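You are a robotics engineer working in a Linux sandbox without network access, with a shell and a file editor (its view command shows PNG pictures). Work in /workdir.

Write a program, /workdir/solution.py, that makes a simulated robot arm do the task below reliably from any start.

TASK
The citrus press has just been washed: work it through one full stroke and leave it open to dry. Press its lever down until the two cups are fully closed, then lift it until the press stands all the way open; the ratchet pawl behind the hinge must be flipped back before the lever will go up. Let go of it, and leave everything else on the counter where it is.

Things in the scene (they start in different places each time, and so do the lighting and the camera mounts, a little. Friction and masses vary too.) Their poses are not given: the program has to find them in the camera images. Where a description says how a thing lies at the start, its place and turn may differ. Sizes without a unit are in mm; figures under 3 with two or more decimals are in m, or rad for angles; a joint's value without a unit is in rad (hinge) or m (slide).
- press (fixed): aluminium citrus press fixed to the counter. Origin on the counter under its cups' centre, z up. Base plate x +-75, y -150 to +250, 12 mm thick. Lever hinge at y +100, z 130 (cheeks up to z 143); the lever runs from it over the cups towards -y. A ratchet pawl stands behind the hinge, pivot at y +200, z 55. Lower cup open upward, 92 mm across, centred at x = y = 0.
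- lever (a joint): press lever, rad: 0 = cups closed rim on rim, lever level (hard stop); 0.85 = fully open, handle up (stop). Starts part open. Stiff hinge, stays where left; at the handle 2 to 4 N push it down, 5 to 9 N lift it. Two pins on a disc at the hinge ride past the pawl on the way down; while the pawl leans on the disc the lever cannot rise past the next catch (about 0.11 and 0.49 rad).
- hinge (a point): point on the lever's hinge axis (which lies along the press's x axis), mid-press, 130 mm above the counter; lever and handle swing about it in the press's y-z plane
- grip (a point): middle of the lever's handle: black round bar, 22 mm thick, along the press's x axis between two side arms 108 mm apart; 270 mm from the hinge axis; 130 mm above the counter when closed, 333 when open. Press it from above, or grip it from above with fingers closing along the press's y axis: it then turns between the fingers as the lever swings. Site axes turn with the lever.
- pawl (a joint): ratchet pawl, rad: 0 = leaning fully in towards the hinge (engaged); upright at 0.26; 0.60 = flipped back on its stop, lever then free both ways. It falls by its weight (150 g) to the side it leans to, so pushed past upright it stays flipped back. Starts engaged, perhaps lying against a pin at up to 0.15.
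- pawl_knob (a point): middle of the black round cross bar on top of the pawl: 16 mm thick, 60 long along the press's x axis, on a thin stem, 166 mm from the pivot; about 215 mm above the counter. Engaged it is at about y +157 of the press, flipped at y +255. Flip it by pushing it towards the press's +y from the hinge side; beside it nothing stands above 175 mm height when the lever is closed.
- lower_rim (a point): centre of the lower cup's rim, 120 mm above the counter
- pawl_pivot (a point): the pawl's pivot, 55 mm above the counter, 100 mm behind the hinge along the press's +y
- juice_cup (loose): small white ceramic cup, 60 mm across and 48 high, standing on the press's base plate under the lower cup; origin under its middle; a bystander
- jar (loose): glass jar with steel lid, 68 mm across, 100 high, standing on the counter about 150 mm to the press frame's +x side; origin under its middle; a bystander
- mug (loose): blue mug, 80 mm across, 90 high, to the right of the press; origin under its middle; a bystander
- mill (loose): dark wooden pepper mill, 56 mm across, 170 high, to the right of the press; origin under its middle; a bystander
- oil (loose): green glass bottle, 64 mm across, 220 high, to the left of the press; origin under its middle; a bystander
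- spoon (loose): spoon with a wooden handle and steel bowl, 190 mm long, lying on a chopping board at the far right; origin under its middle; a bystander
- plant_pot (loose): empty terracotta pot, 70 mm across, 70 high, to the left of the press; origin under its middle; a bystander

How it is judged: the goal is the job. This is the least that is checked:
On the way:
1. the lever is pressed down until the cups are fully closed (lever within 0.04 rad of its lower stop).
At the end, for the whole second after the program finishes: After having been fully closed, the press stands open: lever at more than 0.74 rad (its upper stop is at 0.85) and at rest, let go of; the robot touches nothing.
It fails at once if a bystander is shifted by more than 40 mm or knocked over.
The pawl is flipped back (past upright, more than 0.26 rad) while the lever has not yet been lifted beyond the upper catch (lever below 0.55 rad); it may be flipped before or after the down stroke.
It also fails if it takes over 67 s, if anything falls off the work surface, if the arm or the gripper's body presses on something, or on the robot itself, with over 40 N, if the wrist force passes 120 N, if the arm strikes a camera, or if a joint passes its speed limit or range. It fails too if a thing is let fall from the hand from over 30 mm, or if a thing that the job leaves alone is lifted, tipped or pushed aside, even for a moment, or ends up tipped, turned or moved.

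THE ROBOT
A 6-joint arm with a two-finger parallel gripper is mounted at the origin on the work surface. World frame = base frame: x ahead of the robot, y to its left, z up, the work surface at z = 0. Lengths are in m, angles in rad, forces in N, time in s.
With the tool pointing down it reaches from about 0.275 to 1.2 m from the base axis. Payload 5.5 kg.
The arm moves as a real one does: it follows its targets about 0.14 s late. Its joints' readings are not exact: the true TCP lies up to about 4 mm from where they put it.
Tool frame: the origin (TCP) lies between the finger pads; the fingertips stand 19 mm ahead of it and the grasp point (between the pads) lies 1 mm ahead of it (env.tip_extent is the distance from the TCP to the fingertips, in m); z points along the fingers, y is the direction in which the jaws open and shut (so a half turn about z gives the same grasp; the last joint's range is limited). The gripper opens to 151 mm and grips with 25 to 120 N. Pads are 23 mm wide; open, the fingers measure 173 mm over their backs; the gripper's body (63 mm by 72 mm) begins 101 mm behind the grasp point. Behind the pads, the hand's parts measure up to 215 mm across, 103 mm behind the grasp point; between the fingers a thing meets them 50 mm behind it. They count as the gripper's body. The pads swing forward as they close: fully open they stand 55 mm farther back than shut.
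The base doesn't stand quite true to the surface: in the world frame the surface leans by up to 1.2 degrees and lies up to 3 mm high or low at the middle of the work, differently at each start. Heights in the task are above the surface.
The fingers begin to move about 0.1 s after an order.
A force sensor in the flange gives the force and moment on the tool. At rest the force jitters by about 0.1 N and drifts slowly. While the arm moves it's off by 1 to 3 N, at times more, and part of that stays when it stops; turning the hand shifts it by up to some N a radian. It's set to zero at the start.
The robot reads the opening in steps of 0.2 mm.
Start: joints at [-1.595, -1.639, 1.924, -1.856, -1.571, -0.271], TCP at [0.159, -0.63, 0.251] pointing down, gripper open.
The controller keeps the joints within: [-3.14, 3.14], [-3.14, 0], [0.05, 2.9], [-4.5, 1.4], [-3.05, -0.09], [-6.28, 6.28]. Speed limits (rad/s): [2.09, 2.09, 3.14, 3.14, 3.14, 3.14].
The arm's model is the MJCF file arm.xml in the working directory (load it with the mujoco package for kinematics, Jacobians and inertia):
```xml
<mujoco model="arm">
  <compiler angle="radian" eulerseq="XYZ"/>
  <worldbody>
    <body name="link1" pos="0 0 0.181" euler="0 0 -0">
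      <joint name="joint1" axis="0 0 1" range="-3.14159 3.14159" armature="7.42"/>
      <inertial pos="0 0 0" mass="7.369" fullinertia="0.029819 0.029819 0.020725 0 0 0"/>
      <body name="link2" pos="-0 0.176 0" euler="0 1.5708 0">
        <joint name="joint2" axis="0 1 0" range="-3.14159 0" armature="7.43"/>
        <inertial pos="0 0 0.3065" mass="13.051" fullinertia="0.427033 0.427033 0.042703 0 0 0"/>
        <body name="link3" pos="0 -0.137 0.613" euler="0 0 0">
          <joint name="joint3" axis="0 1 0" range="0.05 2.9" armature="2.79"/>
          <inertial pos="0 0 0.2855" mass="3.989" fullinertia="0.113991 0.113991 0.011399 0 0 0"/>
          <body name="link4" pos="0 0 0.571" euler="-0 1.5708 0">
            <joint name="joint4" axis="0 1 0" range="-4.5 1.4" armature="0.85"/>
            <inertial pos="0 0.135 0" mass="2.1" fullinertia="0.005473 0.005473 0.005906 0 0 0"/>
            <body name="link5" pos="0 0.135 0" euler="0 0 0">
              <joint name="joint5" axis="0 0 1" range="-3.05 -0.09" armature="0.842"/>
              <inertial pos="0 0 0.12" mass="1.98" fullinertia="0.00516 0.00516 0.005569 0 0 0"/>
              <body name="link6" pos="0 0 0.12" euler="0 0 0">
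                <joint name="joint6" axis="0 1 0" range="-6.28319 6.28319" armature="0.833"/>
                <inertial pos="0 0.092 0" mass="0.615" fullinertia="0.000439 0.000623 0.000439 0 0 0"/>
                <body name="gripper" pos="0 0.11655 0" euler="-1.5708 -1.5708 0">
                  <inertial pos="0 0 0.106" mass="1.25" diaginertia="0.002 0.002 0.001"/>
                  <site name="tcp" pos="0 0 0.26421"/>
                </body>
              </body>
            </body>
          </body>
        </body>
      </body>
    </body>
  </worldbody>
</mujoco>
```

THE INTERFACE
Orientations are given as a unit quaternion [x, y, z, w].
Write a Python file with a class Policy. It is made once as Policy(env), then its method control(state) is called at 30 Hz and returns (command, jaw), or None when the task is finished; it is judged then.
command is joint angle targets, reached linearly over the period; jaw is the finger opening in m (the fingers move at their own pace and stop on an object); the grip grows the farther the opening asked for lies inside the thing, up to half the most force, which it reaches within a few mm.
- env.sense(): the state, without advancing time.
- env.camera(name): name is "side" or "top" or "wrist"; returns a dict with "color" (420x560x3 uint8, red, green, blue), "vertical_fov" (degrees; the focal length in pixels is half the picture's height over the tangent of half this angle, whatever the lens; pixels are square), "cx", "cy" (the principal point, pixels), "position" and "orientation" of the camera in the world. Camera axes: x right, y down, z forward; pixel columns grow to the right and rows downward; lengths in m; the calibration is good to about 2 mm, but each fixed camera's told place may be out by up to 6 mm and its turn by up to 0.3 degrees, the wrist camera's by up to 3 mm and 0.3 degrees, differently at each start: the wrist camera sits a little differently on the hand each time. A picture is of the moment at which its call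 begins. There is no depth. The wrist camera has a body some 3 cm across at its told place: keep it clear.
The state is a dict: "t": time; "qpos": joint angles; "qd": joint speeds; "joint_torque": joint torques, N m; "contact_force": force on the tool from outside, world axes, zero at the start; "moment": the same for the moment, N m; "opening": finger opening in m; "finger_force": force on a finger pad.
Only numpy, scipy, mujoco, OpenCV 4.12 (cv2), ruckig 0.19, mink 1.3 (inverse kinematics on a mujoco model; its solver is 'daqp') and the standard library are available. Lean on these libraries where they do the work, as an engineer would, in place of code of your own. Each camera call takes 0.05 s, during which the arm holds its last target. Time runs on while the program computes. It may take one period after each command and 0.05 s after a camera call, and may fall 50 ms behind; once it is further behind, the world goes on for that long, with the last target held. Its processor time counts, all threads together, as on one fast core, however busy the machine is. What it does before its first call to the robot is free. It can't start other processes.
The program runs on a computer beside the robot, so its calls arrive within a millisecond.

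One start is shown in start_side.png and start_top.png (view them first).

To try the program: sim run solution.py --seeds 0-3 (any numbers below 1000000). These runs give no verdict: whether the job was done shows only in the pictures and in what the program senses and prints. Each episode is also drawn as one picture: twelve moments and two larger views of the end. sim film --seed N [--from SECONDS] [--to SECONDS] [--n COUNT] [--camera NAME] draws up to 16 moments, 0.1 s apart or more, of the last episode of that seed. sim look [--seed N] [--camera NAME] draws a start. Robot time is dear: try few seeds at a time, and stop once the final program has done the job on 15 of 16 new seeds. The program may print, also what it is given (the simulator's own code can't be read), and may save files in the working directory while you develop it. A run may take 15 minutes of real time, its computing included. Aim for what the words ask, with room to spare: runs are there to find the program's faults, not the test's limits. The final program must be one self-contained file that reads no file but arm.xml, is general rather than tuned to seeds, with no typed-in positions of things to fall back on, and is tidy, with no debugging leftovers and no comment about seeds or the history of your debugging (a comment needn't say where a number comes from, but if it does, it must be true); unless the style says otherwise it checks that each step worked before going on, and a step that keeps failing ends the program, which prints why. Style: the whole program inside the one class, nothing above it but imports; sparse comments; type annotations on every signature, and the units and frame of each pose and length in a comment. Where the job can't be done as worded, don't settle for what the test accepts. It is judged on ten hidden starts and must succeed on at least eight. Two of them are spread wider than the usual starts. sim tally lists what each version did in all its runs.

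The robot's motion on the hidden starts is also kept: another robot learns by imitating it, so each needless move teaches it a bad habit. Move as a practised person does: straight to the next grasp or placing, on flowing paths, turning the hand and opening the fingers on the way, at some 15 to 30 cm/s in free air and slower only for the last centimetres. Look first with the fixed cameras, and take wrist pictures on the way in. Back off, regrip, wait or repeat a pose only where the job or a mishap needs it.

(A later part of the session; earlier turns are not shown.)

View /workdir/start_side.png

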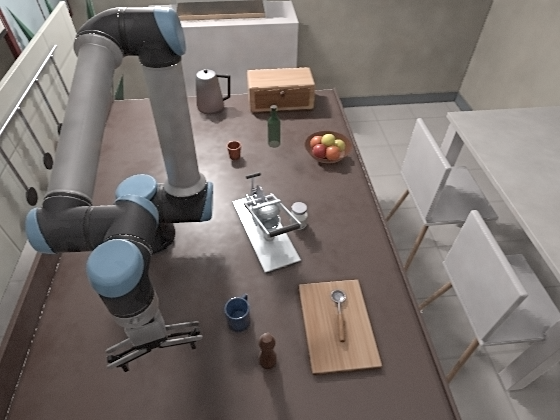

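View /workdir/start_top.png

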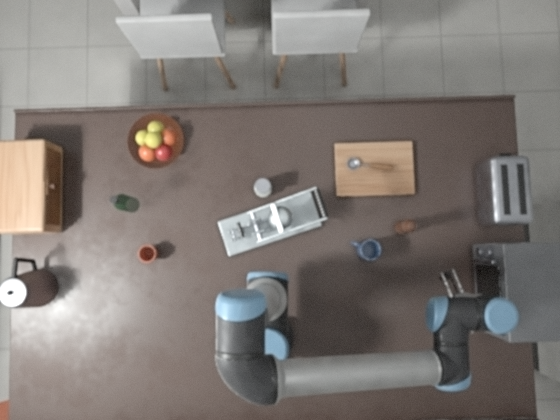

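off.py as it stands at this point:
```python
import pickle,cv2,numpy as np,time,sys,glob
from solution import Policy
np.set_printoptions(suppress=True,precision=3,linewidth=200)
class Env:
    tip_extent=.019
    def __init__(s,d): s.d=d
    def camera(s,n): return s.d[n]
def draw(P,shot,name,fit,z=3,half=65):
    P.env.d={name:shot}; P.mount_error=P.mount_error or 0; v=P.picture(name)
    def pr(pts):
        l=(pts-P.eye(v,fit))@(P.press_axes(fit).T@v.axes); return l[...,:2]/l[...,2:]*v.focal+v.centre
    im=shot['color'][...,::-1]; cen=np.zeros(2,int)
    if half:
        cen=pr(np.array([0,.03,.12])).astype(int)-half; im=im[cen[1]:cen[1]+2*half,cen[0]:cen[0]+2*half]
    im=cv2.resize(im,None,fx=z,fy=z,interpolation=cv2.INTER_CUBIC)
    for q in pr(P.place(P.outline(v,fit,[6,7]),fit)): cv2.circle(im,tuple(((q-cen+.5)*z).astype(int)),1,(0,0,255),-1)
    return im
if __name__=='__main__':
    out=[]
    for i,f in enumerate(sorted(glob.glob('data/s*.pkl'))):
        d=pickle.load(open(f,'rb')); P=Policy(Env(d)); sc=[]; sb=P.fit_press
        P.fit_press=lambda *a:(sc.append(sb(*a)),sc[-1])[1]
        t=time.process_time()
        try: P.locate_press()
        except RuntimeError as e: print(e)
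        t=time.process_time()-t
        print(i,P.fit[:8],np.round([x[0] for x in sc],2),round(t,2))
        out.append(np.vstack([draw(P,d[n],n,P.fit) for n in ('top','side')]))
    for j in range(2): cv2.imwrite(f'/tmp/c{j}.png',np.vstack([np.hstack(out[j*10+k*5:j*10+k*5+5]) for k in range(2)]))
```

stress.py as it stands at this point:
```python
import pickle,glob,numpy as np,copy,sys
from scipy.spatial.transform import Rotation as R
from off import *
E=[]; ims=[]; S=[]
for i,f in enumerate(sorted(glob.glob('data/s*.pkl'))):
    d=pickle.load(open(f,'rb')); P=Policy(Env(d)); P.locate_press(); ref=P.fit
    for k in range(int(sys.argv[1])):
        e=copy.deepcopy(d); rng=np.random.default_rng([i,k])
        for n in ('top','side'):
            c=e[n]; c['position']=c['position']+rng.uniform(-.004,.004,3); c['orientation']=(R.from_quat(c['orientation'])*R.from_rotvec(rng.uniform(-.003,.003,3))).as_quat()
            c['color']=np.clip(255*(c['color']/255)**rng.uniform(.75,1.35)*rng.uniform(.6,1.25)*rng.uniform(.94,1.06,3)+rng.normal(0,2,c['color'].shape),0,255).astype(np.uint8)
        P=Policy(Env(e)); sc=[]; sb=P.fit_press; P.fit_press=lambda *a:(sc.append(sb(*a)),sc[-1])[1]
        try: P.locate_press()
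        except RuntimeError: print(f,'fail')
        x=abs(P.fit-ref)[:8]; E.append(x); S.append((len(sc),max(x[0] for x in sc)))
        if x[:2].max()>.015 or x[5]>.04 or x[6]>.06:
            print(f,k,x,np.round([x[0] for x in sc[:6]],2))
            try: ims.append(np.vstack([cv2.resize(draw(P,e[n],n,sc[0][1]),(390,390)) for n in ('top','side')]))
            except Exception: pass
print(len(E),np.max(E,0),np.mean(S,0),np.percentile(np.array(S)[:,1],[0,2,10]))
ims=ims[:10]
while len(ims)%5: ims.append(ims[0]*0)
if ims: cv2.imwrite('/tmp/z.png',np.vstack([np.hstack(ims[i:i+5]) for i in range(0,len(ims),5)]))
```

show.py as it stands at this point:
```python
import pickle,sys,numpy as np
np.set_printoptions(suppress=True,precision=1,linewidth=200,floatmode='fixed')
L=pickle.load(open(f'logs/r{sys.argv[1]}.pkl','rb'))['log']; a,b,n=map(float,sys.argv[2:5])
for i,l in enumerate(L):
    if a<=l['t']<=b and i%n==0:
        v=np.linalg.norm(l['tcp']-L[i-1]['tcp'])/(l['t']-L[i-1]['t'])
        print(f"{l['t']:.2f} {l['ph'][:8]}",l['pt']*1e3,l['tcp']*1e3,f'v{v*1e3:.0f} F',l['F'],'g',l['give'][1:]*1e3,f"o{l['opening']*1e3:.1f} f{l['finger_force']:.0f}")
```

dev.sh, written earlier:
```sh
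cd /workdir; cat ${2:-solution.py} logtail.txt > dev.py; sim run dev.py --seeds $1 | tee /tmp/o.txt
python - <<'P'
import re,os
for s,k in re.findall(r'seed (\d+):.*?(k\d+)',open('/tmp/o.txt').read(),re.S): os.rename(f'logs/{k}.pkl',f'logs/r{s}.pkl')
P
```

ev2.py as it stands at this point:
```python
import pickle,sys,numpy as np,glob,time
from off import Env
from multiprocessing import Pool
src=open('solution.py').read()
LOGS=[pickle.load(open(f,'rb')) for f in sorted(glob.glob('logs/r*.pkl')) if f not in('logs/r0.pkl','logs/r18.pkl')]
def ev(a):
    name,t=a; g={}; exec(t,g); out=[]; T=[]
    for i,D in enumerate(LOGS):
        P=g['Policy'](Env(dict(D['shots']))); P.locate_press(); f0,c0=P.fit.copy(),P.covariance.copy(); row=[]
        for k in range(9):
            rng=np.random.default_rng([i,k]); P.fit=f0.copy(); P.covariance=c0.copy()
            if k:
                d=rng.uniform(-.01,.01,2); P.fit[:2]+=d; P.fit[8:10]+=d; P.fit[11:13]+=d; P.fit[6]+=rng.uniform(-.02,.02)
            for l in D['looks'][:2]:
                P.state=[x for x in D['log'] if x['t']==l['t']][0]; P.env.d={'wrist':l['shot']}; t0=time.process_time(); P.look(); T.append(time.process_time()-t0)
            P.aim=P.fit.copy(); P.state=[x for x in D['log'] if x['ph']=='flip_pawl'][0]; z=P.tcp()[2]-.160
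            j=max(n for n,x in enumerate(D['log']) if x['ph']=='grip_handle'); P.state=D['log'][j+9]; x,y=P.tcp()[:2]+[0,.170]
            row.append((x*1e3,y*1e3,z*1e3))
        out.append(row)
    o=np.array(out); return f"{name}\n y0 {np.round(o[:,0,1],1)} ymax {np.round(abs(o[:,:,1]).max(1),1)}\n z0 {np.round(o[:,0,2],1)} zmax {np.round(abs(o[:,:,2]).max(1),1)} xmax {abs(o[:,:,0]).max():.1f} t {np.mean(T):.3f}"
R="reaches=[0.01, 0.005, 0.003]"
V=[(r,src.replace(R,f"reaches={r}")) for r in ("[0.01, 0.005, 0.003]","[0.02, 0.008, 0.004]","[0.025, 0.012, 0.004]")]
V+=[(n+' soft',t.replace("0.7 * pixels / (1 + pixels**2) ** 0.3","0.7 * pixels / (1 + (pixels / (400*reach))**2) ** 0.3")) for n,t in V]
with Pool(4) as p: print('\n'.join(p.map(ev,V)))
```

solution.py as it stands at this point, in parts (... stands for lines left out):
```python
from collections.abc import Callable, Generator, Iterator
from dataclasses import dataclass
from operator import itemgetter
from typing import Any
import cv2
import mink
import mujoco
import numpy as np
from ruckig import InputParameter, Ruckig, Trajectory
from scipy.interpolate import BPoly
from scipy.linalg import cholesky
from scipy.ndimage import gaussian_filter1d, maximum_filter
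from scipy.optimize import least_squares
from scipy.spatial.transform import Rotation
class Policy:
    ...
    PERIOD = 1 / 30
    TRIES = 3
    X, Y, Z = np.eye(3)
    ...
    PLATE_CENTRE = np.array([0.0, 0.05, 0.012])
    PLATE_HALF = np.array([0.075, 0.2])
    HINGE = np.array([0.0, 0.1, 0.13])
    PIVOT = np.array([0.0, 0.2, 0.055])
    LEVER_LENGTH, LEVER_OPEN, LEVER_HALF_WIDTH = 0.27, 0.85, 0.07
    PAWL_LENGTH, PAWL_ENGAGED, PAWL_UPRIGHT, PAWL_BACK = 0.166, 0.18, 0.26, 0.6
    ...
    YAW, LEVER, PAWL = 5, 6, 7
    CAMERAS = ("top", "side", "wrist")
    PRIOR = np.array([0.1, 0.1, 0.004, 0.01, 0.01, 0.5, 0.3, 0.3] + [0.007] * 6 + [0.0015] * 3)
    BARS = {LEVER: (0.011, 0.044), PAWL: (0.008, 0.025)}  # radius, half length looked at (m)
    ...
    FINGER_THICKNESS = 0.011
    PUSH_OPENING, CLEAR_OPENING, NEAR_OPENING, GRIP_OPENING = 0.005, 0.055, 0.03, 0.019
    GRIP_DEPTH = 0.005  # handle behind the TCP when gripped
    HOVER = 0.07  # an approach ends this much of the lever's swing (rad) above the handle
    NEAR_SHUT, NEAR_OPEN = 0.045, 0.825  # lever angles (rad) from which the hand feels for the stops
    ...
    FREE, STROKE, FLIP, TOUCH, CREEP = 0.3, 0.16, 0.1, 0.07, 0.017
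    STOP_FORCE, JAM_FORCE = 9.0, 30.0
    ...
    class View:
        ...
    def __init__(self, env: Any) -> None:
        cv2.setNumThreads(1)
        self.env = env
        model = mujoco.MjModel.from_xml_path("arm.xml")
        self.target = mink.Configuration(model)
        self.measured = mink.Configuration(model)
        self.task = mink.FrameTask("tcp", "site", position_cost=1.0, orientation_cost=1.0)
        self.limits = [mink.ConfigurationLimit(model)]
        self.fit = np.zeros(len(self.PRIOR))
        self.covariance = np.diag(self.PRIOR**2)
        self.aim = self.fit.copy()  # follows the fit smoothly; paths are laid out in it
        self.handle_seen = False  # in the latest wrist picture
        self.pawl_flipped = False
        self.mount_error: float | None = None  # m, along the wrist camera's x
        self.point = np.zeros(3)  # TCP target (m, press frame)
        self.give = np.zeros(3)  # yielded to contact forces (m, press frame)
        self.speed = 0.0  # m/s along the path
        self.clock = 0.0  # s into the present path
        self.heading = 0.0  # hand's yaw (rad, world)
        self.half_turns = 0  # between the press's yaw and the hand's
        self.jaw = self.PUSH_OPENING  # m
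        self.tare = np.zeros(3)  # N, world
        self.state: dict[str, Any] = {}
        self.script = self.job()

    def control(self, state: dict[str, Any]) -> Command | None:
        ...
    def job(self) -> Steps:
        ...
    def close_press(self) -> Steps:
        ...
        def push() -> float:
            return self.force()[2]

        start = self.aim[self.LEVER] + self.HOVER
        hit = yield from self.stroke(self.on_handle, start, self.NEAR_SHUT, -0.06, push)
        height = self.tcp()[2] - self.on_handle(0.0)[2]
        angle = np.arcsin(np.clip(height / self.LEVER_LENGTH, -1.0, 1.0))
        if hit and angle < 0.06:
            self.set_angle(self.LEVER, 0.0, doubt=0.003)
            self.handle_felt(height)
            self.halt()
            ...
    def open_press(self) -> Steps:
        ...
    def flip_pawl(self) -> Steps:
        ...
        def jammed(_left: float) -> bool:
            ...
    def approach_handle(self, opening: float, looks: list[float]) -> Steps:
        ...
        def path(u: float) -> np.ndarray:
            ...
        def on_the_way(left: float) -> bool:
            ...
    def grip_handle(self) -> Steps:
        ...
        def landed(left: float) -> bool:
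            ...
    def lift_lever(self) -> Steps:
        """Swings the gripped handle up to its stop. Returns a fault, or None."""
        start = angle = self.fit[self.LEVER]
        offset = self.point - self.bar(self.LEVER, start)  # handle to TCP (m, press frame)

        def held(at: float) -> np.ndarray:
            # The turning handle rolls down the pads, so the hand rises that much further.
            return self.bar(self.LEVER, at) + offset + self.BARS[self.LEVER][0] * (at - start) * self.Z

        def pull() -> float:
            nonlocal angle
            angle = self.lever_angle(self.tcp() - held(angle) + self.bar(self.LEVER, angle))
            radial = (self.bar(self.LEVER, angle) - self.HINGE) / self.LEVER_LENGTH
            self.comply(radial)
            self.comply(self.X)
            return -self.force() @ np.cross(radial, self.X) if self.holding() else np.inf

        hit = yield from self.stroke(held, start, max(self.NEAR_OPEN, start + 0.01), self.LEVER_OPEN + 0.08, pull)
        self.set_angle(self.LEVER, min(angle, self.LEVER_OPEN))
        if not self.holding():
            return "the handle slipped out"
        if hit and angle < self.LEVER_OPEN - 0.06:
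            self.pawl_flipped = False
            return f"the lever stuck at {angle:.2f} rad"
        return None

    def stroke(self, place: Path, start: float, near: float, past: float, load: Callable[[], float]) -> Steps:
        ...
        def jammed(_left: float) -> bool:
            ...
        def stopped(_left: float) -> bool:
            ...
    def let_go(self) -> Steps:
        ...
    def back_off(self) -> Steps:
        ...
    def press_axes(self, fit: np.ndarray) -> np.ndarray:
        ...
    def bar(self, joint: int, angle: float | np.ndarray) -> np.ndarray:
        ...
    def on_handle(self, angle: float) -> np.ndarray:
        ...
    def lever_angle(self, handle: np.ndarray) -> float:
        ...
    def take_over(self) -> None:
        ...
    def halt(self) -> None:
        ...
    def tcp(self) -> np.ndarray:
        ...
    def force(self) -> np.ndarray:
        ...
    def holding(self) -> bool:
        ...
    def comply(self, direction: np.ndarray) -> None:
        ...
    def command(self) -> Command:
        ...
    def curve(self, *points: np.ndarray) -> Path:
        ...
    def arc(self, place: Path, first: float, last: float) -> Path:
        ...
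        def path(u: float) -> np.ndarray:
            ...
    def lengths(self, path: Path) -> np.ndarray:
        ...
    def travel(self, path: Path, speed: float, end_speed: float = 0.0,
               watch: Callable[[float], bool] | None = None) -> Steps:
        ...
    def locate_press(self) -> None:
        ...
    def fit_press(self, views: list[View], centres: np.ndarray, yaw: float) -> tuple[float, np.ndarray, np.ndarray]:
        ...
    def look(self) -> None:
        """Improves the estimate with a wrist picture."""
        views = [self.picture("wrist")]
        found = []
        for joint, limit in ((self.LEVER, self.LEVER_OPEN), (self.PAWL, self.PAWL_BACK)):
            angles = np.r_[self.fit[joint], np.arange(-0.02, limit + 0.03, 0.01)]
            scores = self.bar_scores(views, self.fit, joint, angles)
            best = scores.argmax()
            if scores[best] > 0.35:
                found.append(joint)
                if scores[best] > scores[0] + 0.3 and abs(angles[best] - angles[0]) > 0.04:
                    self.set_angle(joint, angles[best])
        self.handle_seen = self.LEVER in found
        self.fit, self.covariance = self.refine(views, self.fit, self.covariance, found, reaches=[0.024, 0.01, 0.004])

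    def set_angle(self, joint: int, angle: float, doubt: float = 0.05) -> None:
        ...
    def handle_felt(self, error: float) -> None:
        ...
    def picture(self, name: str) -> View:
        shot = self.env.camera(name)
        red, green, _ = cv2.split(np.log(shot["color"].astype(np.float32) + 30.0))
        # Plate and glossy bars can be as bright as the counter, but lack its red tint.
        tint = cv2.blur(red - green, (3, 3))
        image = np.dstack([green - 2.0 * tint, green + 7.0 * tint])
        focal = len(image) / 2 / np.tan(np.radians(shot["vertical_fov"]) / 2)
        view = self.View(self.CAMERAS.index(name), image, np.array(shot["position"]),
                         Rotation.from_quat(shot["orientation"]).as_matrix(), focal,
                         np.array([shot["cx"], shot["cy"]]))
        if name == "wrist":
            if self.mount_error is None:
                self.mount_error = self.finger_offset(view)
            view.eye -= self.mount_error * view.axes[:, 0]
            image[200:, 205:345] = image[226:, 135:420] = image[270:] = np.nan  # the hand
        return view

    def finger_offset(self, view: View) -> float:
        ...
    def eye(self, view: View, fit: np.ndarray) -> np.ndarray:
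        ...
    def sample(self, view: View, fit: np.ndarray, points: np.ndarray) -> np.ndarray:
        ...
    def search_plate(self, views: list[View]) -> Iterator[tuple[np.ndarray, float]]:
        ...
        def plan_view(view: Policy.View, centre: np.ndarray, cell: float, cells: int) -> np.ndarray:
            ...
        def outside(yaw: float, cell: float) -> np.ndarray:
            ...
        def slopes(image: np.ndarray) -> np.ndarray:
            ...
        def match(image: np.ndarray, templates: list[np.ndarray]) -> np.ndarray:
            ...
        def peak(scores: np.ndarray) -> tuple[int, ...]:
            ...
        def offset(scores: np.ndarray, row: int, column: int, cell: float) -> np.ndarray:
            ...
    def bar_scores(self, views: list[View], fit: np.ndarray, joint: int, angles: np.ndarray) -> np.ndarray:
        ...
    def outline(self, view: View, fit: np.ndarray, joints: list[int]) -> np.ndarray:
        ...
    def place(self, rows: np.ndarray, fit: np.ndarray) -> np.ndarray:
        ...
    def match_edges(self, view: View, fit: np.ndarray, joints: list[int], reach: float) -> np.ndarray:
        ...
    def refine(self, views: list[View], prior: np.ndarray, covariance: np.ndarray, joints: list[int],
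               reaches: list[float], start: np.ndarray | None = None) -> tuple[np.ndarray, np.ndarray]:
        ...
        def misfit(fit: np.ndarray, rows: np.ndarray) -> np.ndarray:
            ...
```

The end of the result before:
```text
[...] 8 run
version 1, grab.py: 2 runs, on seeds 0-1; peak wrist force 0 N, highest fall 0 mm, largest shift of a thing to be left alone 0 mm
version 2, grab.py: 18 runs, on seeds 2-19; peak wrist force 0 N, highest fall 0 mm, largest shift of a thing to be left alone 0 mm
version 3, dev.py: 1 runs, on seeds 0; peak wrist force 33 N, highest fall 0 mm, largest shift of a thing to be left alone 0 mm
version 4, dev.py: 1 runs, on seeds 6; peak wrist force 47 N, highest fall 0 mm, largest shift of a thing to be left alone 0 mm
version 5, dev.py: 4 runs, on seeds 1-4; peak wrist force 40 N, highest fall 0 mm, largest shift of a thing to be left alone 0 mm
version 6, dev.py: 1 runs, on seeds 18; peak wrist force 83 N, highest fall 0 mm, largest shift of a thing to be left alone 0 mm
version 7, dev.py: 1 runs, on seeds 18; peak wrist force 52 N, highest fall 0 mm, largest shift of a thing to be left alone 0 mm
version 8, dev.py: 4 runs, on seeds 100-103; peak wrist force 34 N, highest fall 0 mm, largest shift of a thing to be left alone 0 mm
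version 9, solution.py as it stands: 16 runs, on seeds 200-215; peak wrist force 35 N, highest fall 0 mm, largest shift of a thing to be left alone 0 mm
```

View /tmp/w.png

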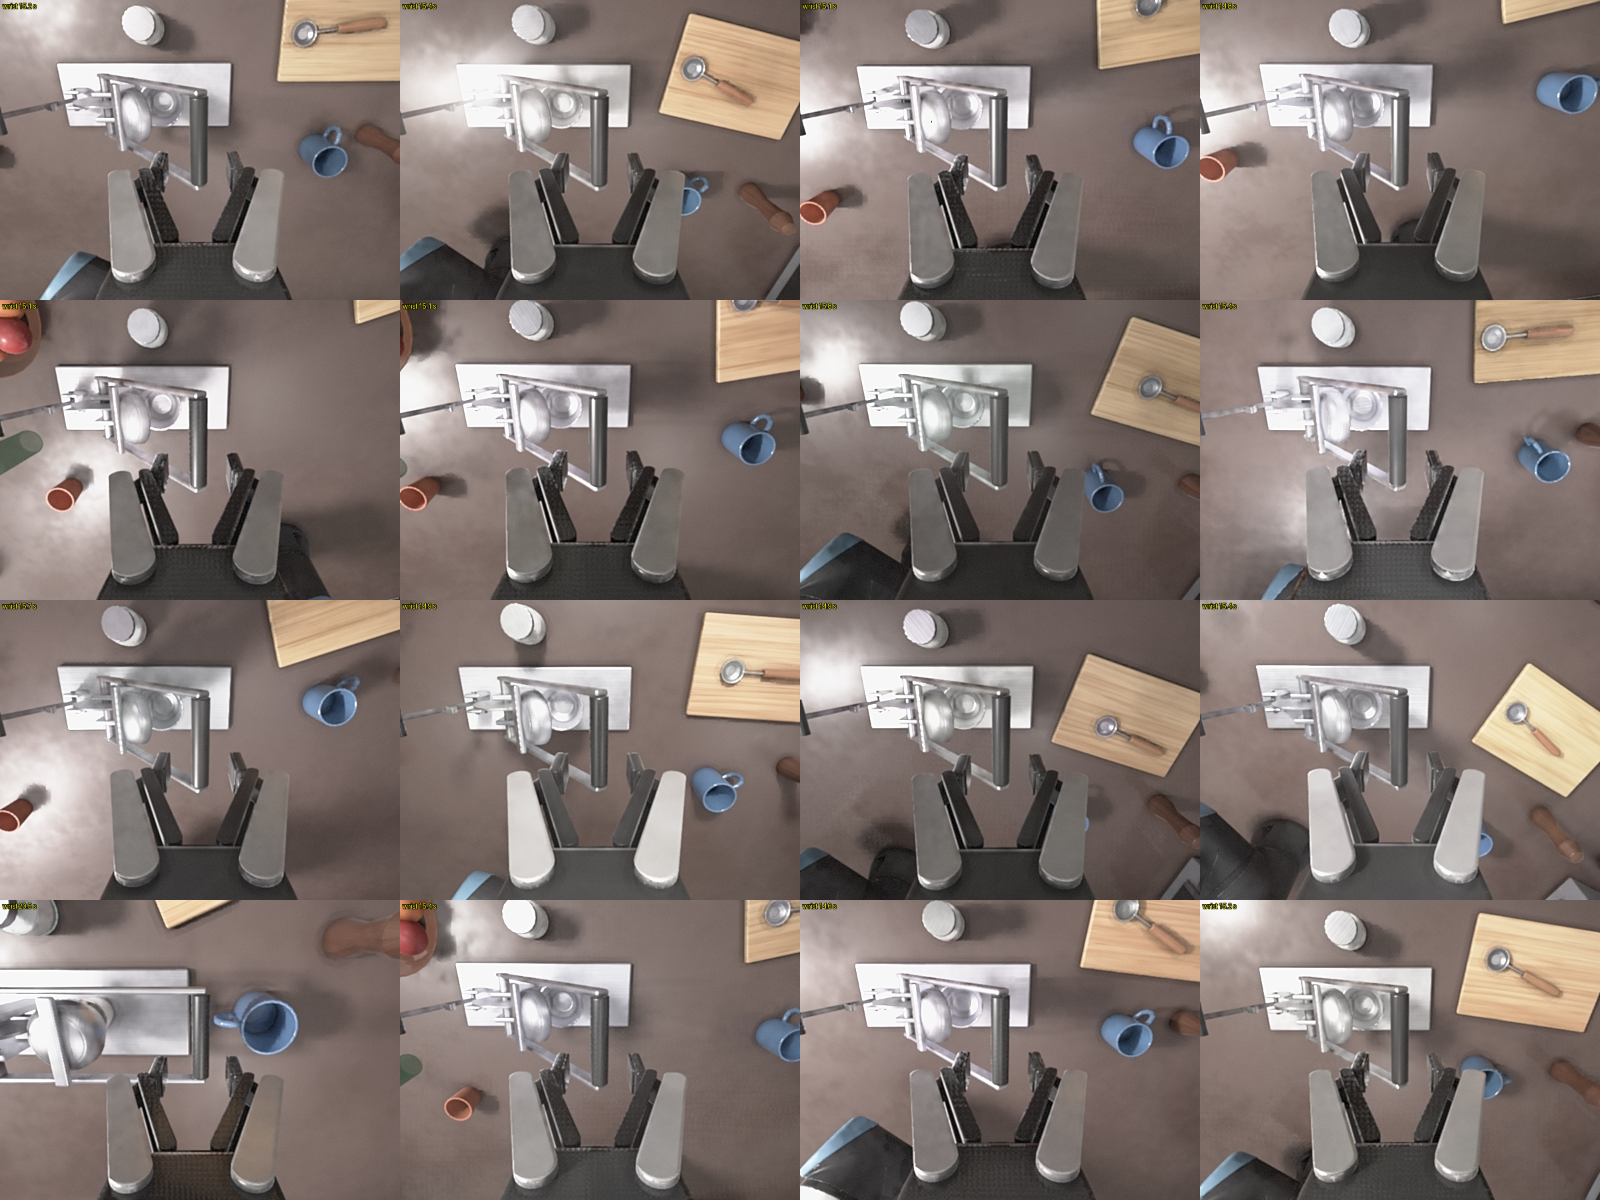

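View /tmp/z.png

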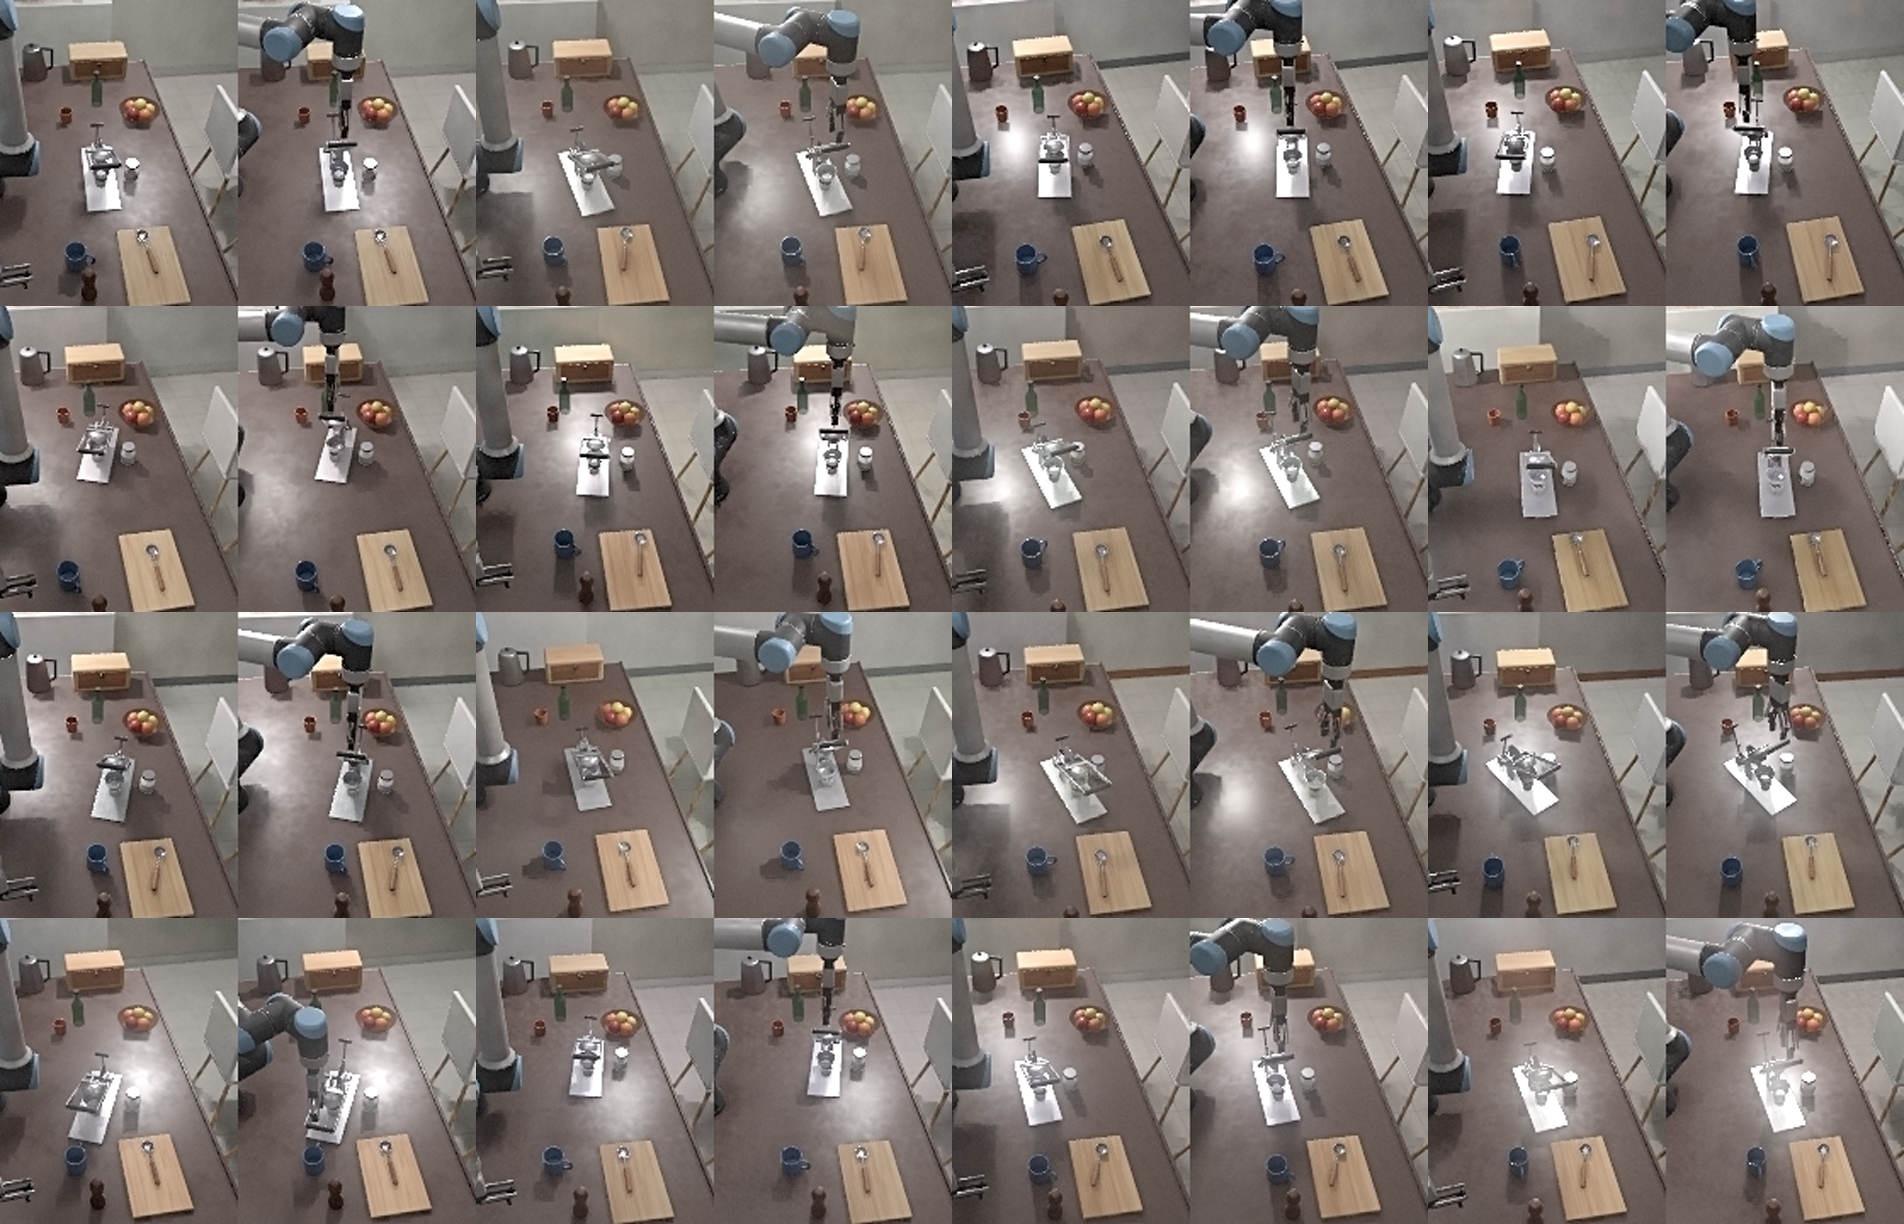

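```bash
cd /workdir; sim film --seed 212 --from 7.2 --to 19.5 --n 16 --camera wrist
```

View /workdir/pics/part_2_212.png

```text
picture: /workdir/pics/part_2_212.png
```

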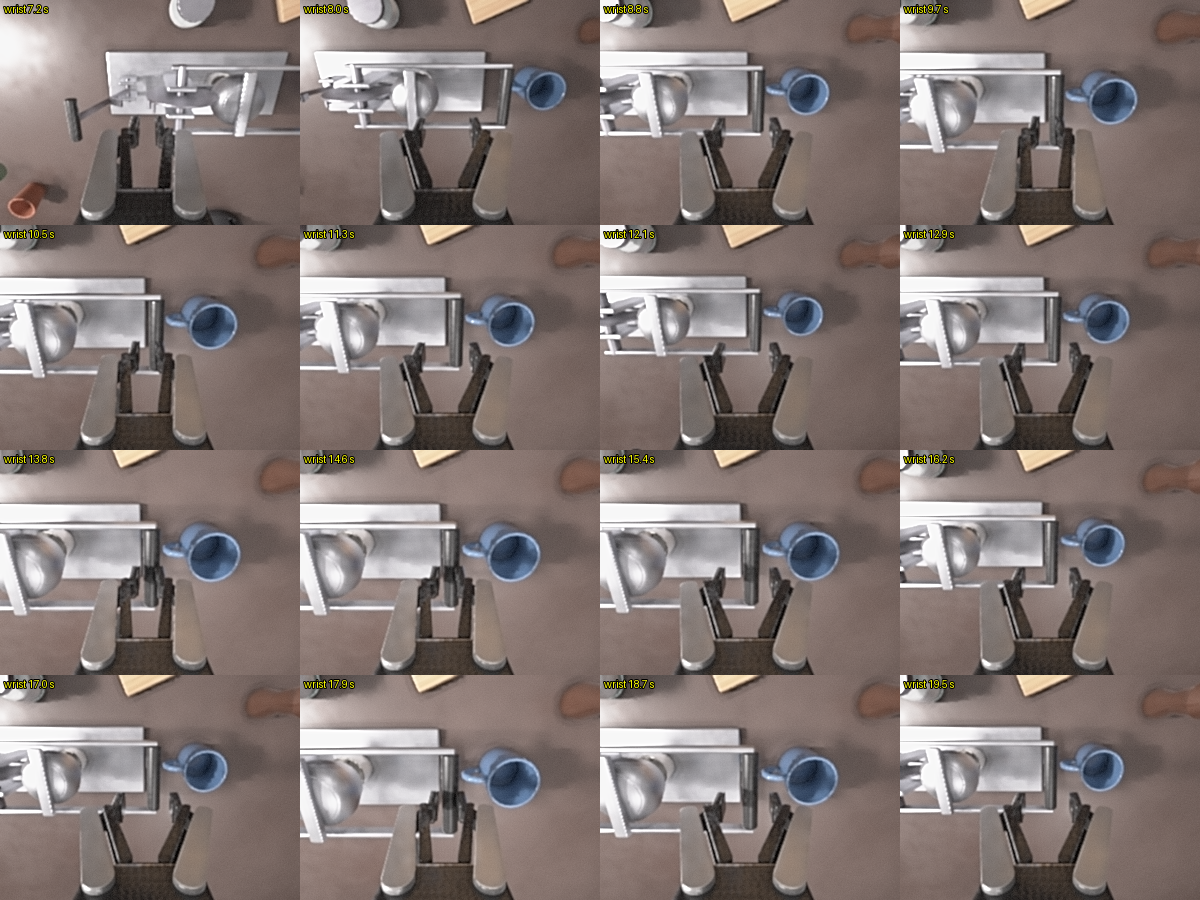

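```bash
cd /workdir; cp solution.py /tmp/v9.py; python - <<'E'
t=open('solution.py').read()
def rep(a,b):
    global t
    assert t.count(a)==1,a
    t=t.replace(a,b)
rep('''            scores = self.bar_scores(views, self.fit, joint, angles)
''','''            if joint == self.LEVER and self.lever_shut:
                angles = angles[:1]  # known by touch, which is surer than a picture from above
            scores = self.bar_scores(views, self.fit, joint, angles)
''')
rep("        self.pawl_flipped = False\n        self.mount","        self.lever_shut = False\n        self.pawl_flipped = False\n        self.mount")
rep("            self.handle_felt(height)\n","            self.lever_shut = True\n            self.handle_felt(height)\n")
rep("        self.set_angle(self.LEVER, min(angle, self.LEVER_OPEN))\n","        self.set_angle(self.LEVER, min(angle, self.LEVER_OPEN))\n        self.lever_shut = False\n")
rep("# Plate and glossy bars can be as bright as the counter, but lack its red tint.","# Plate and glossy bars are grey: they differ from counter and crockery in tint if not in brightness.")
rep("tint = cv2.blur(red - green, (3, 3))","tint = abs(cv2.blur(red - green, (3, 3)) + 0.06)")
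open('solution.py','w').write(t)
E
bash dev.sh 212 | cut -c1-160; cat > cmp.py <<'E'
import pickle,glob,numpy as np
from off import Env
for name in ('/tmp/v9.py','solution.py'):
  g={}; exec(open(name).read(),g); print(name); M=[]
  for f in sorted(glob.glob('logs/r*.pkl')):
    if f in('logs/r0.pkl','logs/r18.pkl'): continue
    D=pickle.load(open(f,'rb')); P=g['Policy'](Env({})); P.mount_error=0.; o=[]
    for l in D['looks']:
        P.env.d={'wrist':l['shot']}; v=[P.picture('wrist')]; A=np.arange(-.02,.88,.01); s=P.bar_scores(v,l['f1'],6,A); far=abs(A-l['f1'][6])>.12
        o.append(f"{s[abs(A-l['f1'][6])<.02].max():.2f}/{s[far].max():.2f}@{A[far][s[far].argmax()]:.2f}")
    print(' ',f,*o)
E
python cmp.py; python stress.py 6; OMP_NUM_THREADS=1 python - <<'E'
e=open('/workdir/ev2.py').read(); exec(e[:e.index('R="reaches')]); print(ev(('now',src)))
E
```

```text
seed 212: ran (14.29 s, 0.21 s of it while the program computed)
  peaks (forces smoothed over 0.04 s; joint_speed as a share of its limit): {'wrist_N': 33.93, 'joint_speed': 0.3}
  printed:
    look 1.81 [ 0.486 -0.131  0.     0.002 -0.003 -0.388  0.366 -0.017] -> [ 0.48  -0.124  0.002  0.006 -0.006 -0.387  0.388 -0.005] [0.85, 0.0] 0.064
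    look 2.19 [ 0.48  -0.124  0.002  0.006 -0.006 -0.387  0.388 -0.005] -> [ 0.48  -0.122 -0.001  0.003 -0.005 -0.388  0.388 -0.004] [0.67, 0.0] 0.072
    moved 4.04 6 0.0 [-3.2  2.3 14.7]
    felt 6.6 mount -0.3
    moved 6.58 7 0.6 [-0.6 -0.   0.6]
    moved 7.38 7 0.55 [-0.8  0.5  1.4]
    look 7.38 [ 0.48  -0.124  0.003 -0.007 -0.002 -0.387  0.     0.6  ] -> [ 0.48  -0.125  0.002 -0.013 -0.    -0.387  0.     0.574] [0.04, 0.98] 0.049
    look 8.06 [ 0.48  -0.125  0.002 -0.013 -0.    -0.387  0.     0.574] -> [ 0.48  -0.125  0.001 -0.016  0.    -0.386  0.     0.578] [-0.39, 0.0] 0.046
    moved 11.94 6 0.84 [  0.4 -18.2 -11.7]
    moved 12.94 6 0.79 [-0.4 -0.7  1.2]
    look 12.94 [ 0.48  -0.125  0.001 -0.016  0.    -0.386  0.84   0.578] -> [ 0.479 -0.126  0.001 -0.019 -0.002 -0.386  0.812  0.579] [0.96, 0.16] 0.09
    The press was closed fully and now stands open.
    k33401063
seed 212 drawn, picture: /workdir/pics/film_49_212.png
1 run
/tmp/v9.py
  logs/r1.pkl 0.84/0.24@0.63 0.96/0.30@0.10 0.21/0.00@0.12 0.98/0.61@0.47 0.78/0.19@0.65
  logs/r100.pkl 0.72/0.23@0.04 0.90/0.20@0.32 0.21/0.00@0.12 0.89/0.87@0.13 0.82/0.19@0.58
  logs/r101.pkl 0.90/0.46@0.74 0.92/0.73@0.31 0.25/0.00@0.12 0.95/0.77@0.13 0.82/0.22@0.56
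  logs/r102.pkl 0.76/0.20@-0.02 0.99/0.24@0.19 0.25/0.00@0.12 0.98/0.63@0.46 0.84/0.16@0.58
  logs/r103.pkl 0.67/0.36@0.20 0.90/0.76@0.49 0.18/0.00@0.12 0.95/0.85@0.13 0.82/0.37@0.57
  logs/r2.pkl 0.92/0.30@0.73 0.93/0.27@0.25 0.24/0.00@0.12 0.81/0.48@0.15 0.84/0.14@0.67
  logs/r212.pkl 0.92/0.31@0.61 0.68/0.20@0.25 0.13/0.00@0.12 -0.18/0.51@0.30 0.94/0.18@0.62
  logs/r3.pkl 0.84/0.47@0.67 0.90/0.57@0.22 0.21/0.00@0.12 0.93/0.49@0.47 0.89/0.21@0.59
  logs/r4.pkl 0.97/0.11@0.71 0.90/0.32@0.82 0.18/0.00@0.12 0.91/0.61@0.48 0.82/0.15@0.58
  logs/r6.pkl 0.77/0.22@0.07 0.92/0.21@0.36 0.24/0.00@0.12 0.98/0.59@0.49 0.96/0.17@0.59
solution.py
  logs/r1.pkl 0.84/0.24@0.63 0.96/0.30@0.10 0.21/0.00@0.12 0.98/0.61@0.47 0.78/0.19@0.65
  logs/r100.pkl 0.72/0.23@0.04 0.90/0.20@0.32 0.21/0.00@0.12 0.89/0.87@0.13 0.82/0.19@0.58
  logs/r101.pkl 0.90/0.46@0.74 0.92/0.73@0.31 0.25/0.00@0.12 0.95/0.77@0.13 0.82/0.22@0.56
  logs/r102.pkl 0.76/0.20@-0.02 0.99/0.24@0.19 0.25/0.00@0.12 0.98/0.63@0.46 0.84/0.16@0.58
  logs/r103.pkl 0.67/0.36@0.20 0.90/0.76@0.49 0.18/0.00@0.12 0.95/0.85@0.13 0.82/0.37@0.57
  logs/r2.pkl 0.92/0.30@0.73 0.93/0.27@0.25 0.24/0.00@0.12 0.81/0.48@0.15 0.84/0.14@0.67
  logs/r212.pkl 0.92/0.31@0.61 0.68/0.20@0.25 0.12/0.00@0.12 -0.17/0.63@0.30 0.94/0.18@0.62
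  logs/r3.pkl 0.84/0.47@0.67 0.90/0.57@0.22 0.21/0.00@0.12 0.93/0.49@0.47 0.89/0.21@0.59
  logs/r4.pkl 0.97/0.11@0.71 0.90/0.32@0.82 0.18/0.00@0.12 0.91/0.61@0.48 0.82/0.15@0.58
  logs/r6.pkl 0.77/0.22@0.07 0.92/0.21@0.36 0.24/0.00@0.12 0.98/0.59@0.49 0.96/0.17@0.59
120 [0.006 0.007 0.001 0.003 0.002 0.004 0.008 0.007] [2.1   0.732] [0.472 0.503 0.595]
now
 y0 [ 0.8  0.5  1.   0.6  0.1  0.2 -3.5  0.3  0.3  0.5] ymax [1.5 1.4 2.5 1.7 1.9 1.2 4.4 1.5 1.7 1.6]
 z0 [ 0.8  2.5  2.9  1.4  0.8 -2.4  6.6  0.4  4.5  0.5] zmax [1.6 3.3 5.9 2.6 2.9 2.4 6.6 2.9 6.3 2.1] xmax 15.0 t 0.051
```

```bash
cd /workdir; python - <<'E'
import pickle,cv2,numpy as np
from off import *
D=pickle.load(open('logs/r212.pkl','rb')); d=dict(D['shots']); P=Policy(Env(d)); sc=[]; sb=P.fit_press; P.fit_press=lambda *a:(sc.append(sb(*a)),sc[-1])[1]
P.locate_press(); print(np.round([x[0] for x in sc],2),P.fit)
a=[cv2.resize(draw(P,d[n],n,P.fit,z=4),(420,420)) for n in('top','side')]
w=[draw(P,l['shot'],'wrist',l['f1'],z=2,half=0)[:560] for l in D['looks']]
cv2.imwrite('/tmp/w.png',np.vstack([np.hstack([w[0][:,:700],w[1][:,:700],cv2.resize(np.vstack(a),(280,560)),w[0][:,:280]*0]),np.hstack([w[3][:,:1000],w[4][:,:960]])]))
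E
python show.py 212 8.9 12.2 3
```

View /tmp/w.png

```text
[ 0.38  0.09  0.07  0.11 -0.   -0.03  0.06  0.04] [ 0.486 -0.131  0.     0.002 -0.003 -0.388  0.366 -0.017 -0.001  0.001 -0.004  0.001 -0.001  0.003  0.     0.     0.   ]
8.91 grip_han [   0.0 -170.4  141.7] [   0.2 -171.0  164.2] v116 F [-1.1  0.1  0.9] g [0.0 0.0] o54.9 f0
9.01 grip_han [   0.0 -170.1  130.4] [   0.2 -170.7  150.7] v140 F [ 0.3 -1.1  1.3] g [0.0 0.0] o54.9 f0
9.11 grip_han [   0.0 -170.0  125.5] [  -0.0 -170.3  137.6] v121 F [ 0.1 -0.1 -0.3] g [0.0 0.0] o51.3 f0
9.21 grip_han [   0.0 -170.0  125.0] [  -0.2 -170.0  129.1] v68 F [ 0.0  0.0 -1.2] g [0.0 0.0] o35.4 f0
9.31 grip_han [   0.0 -170.0  125.0] [  -0.1 -170.1  125.9] v18 F [-0.1 -1.9  1.6] g [0.0 0.0] o30.0 f1
9.41 grip_han [   0.0 -170.2  125.1] [   0.2 -171.3  125.9] v14 F [ -7.6 -15.1   8.6] g [-0.2  0.1] o26.3 f7
9.51 stroke [  -0.0 -170.6  125.2] [   0.3 -172.7  126.2] v14 F [-10.0 -28.9   6.1] g [-0.6  0.2] o22.7 f14
9.61 stroke [  -0.2 -171.1  126.4] [   0.3 -173.3  126.5] v2 F [-12.2 -27.7  11.4] g [-1.1  0.2] o20.2 f39
9.71 stroke [  -0.3 -171.5  132.9] [   0.1 -173.4  126.8] v6 F [ -3.5 -27.2  -4.1] g [-1.6  0.2] o20.2 f38
9.81 stroke [  -0.3 -171.3  145.9] [  -0.1 -173.5  129.9] v50 F [  2.4 -27.2  -9.0] g [-2.1  0.2] o20.2 f38
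9.91 stroke [  -0.3 -170.2  161.7] [  -0.2 -173.5  138.8] v109 F [  0.8 -24.6  -8.6] g [-2.5  0.2] o20.2 f38
10.01 stroke [  -0.3 -168.2  177.5] [  -0.3 -172.8  152.4] v146 F [ -2.2 -23.1  -8.3] g [-2.9  0.2] o20.2 f38
10.11 stroke [  -0.3 -165.3  193.2] [  -0.5 -171.3  167.8] v156 F [ -4.6 -22.0  -6.3] g [-3.3  0.3] o20.2 f37
10.21 stroke [  -0.4 -161.5  208.8] [  -0.6 -168.8  183.4] v159 F [ -6.6 -22.0  -5.5] g [-3.6  0.3] o20.2 f37
10.31 stroke [  -0.5 -156.8  224.0] [  -0.8 -165.5  198.9] v159 F [ -8.5 -21.0  -3.9] g [-3.9  0.4] o20.0 f36
10.41 stroke [  -0.6 -151.3  239.0] [  -0.9 -161.4  214.3] v159 F [ -9.9 -21.3  -2.5] g [-4.3  0.5] o20.0 f36
10.51 stroke [  -0.7 -145.0  253.7] [  -1.1 -156.4  229.4] v160 F [-10.4 -21.3  -2.0] g [-4.6  0.6] o20.0 f36
10.61 stroke [  -0.9 -137.8  268.0] [  -1.3 -150.6  244.3] v160 F [-12.0 -20.4  -1.2] g [-4.8  0.7] o20.0 f35
10.71 stroke [  -1.1 -129.9  281.9] [  -1.5 -144.0  258.8] v160 F [-13.3 -20.4   0.1] g [-5.1  0.9] o20.0 f35
10.81 stroke [  -1.3 -121.2  295.3] [  -1.7 -136.5  273.0] v160 F [-13.2 -20.1   1.5] g [-5.4  1.0] o20.0 f35
10.91 stroke [  -1.5 -111.8  308.2] [  -1.9 -128.3  286.7] v160 F [-14.1 -20.1   2.2] g [-5.6  1.2] o20.0 f34
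11.01 stroke [  -1.7 -101.9  320.3] [  -2.1 -119.4  300.0] v160 F [-14.4 -19.2   3.4] g [-5.8  1.4] o20.0 f34
11.11 stroke [ -2.0 -94.1 329.1] [  -2.3 -109.8  312.6] v157 F [-15.5 -17.9   3.6] g [-6.1  1.5] o20.0 f33
11.21 stroke [ -2.2 -90.5 333.1] [  -2.5 -100.7  323.4] v128 F [-14.5 -16.9   4.6] g [-6.3  1.7] o20.0 f33
11.31 stroke [ -2.4 -89.2 334.6] [ -2.7 -94.6 330.2] v73 F [-12.4 -14.4   3.6] g [-6.4  1.9] o20.0 f33
11.41 stroke [ -2.6 -88.1 335.9] [ -2.8 -91.6 333.4] v33 F [ -9.7 -13.5   1.6] g [-6.5  2.0] o20.0 f33
11.51 stroke [ -2.7 -87.0 337.2] [ -2.9 -90.0 335.1] v20 F [ -7.4 -13.0   1.1] g [-6.6  2.1] o20.0 f32
11.61 stroke [ -2.7 -85.8 338.5] [ -3.0 -88.7 336.4] v18 F [ -6.1 -11.9  -0.3] g [-6.7  2.1] o20.0 f32
11.71 stroke [ -2.8 -84.6 339.7] [ -3.0 -87.5 337.6] v17 F [ -5.1 -11.0  -0.5] g [-6.7  2.2] o20.0 f32
11.81 stroke [ -2.8 -83.4 340.9] [ -3.1 -86.3 338.8] v17 F [ -4.9 -11.0  -0.7] g [-6.8  2.3] o20.0 f32
11.91 stroke [ -2.8 -82.2 342.1] [ -3.1 -85.1 340.0] v17 F [ -3.3 -13.3  -6.6] g [-6.8  2.3] o20.0 f32
12.01 let_go [ -3.2 -84.8 340.2] [ -3.2 -84.6 340.5] v2 F [  4.2 -22.0 -19.0] g [0.0 0.0] o20.0 f31
12.11 let_go [ -3.2 -84.8 340.2] [ -3.2 -84.5 340.2] v9 F [0.1 0.1 0.7] g [0.0 0.0] o28.8 f0
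```

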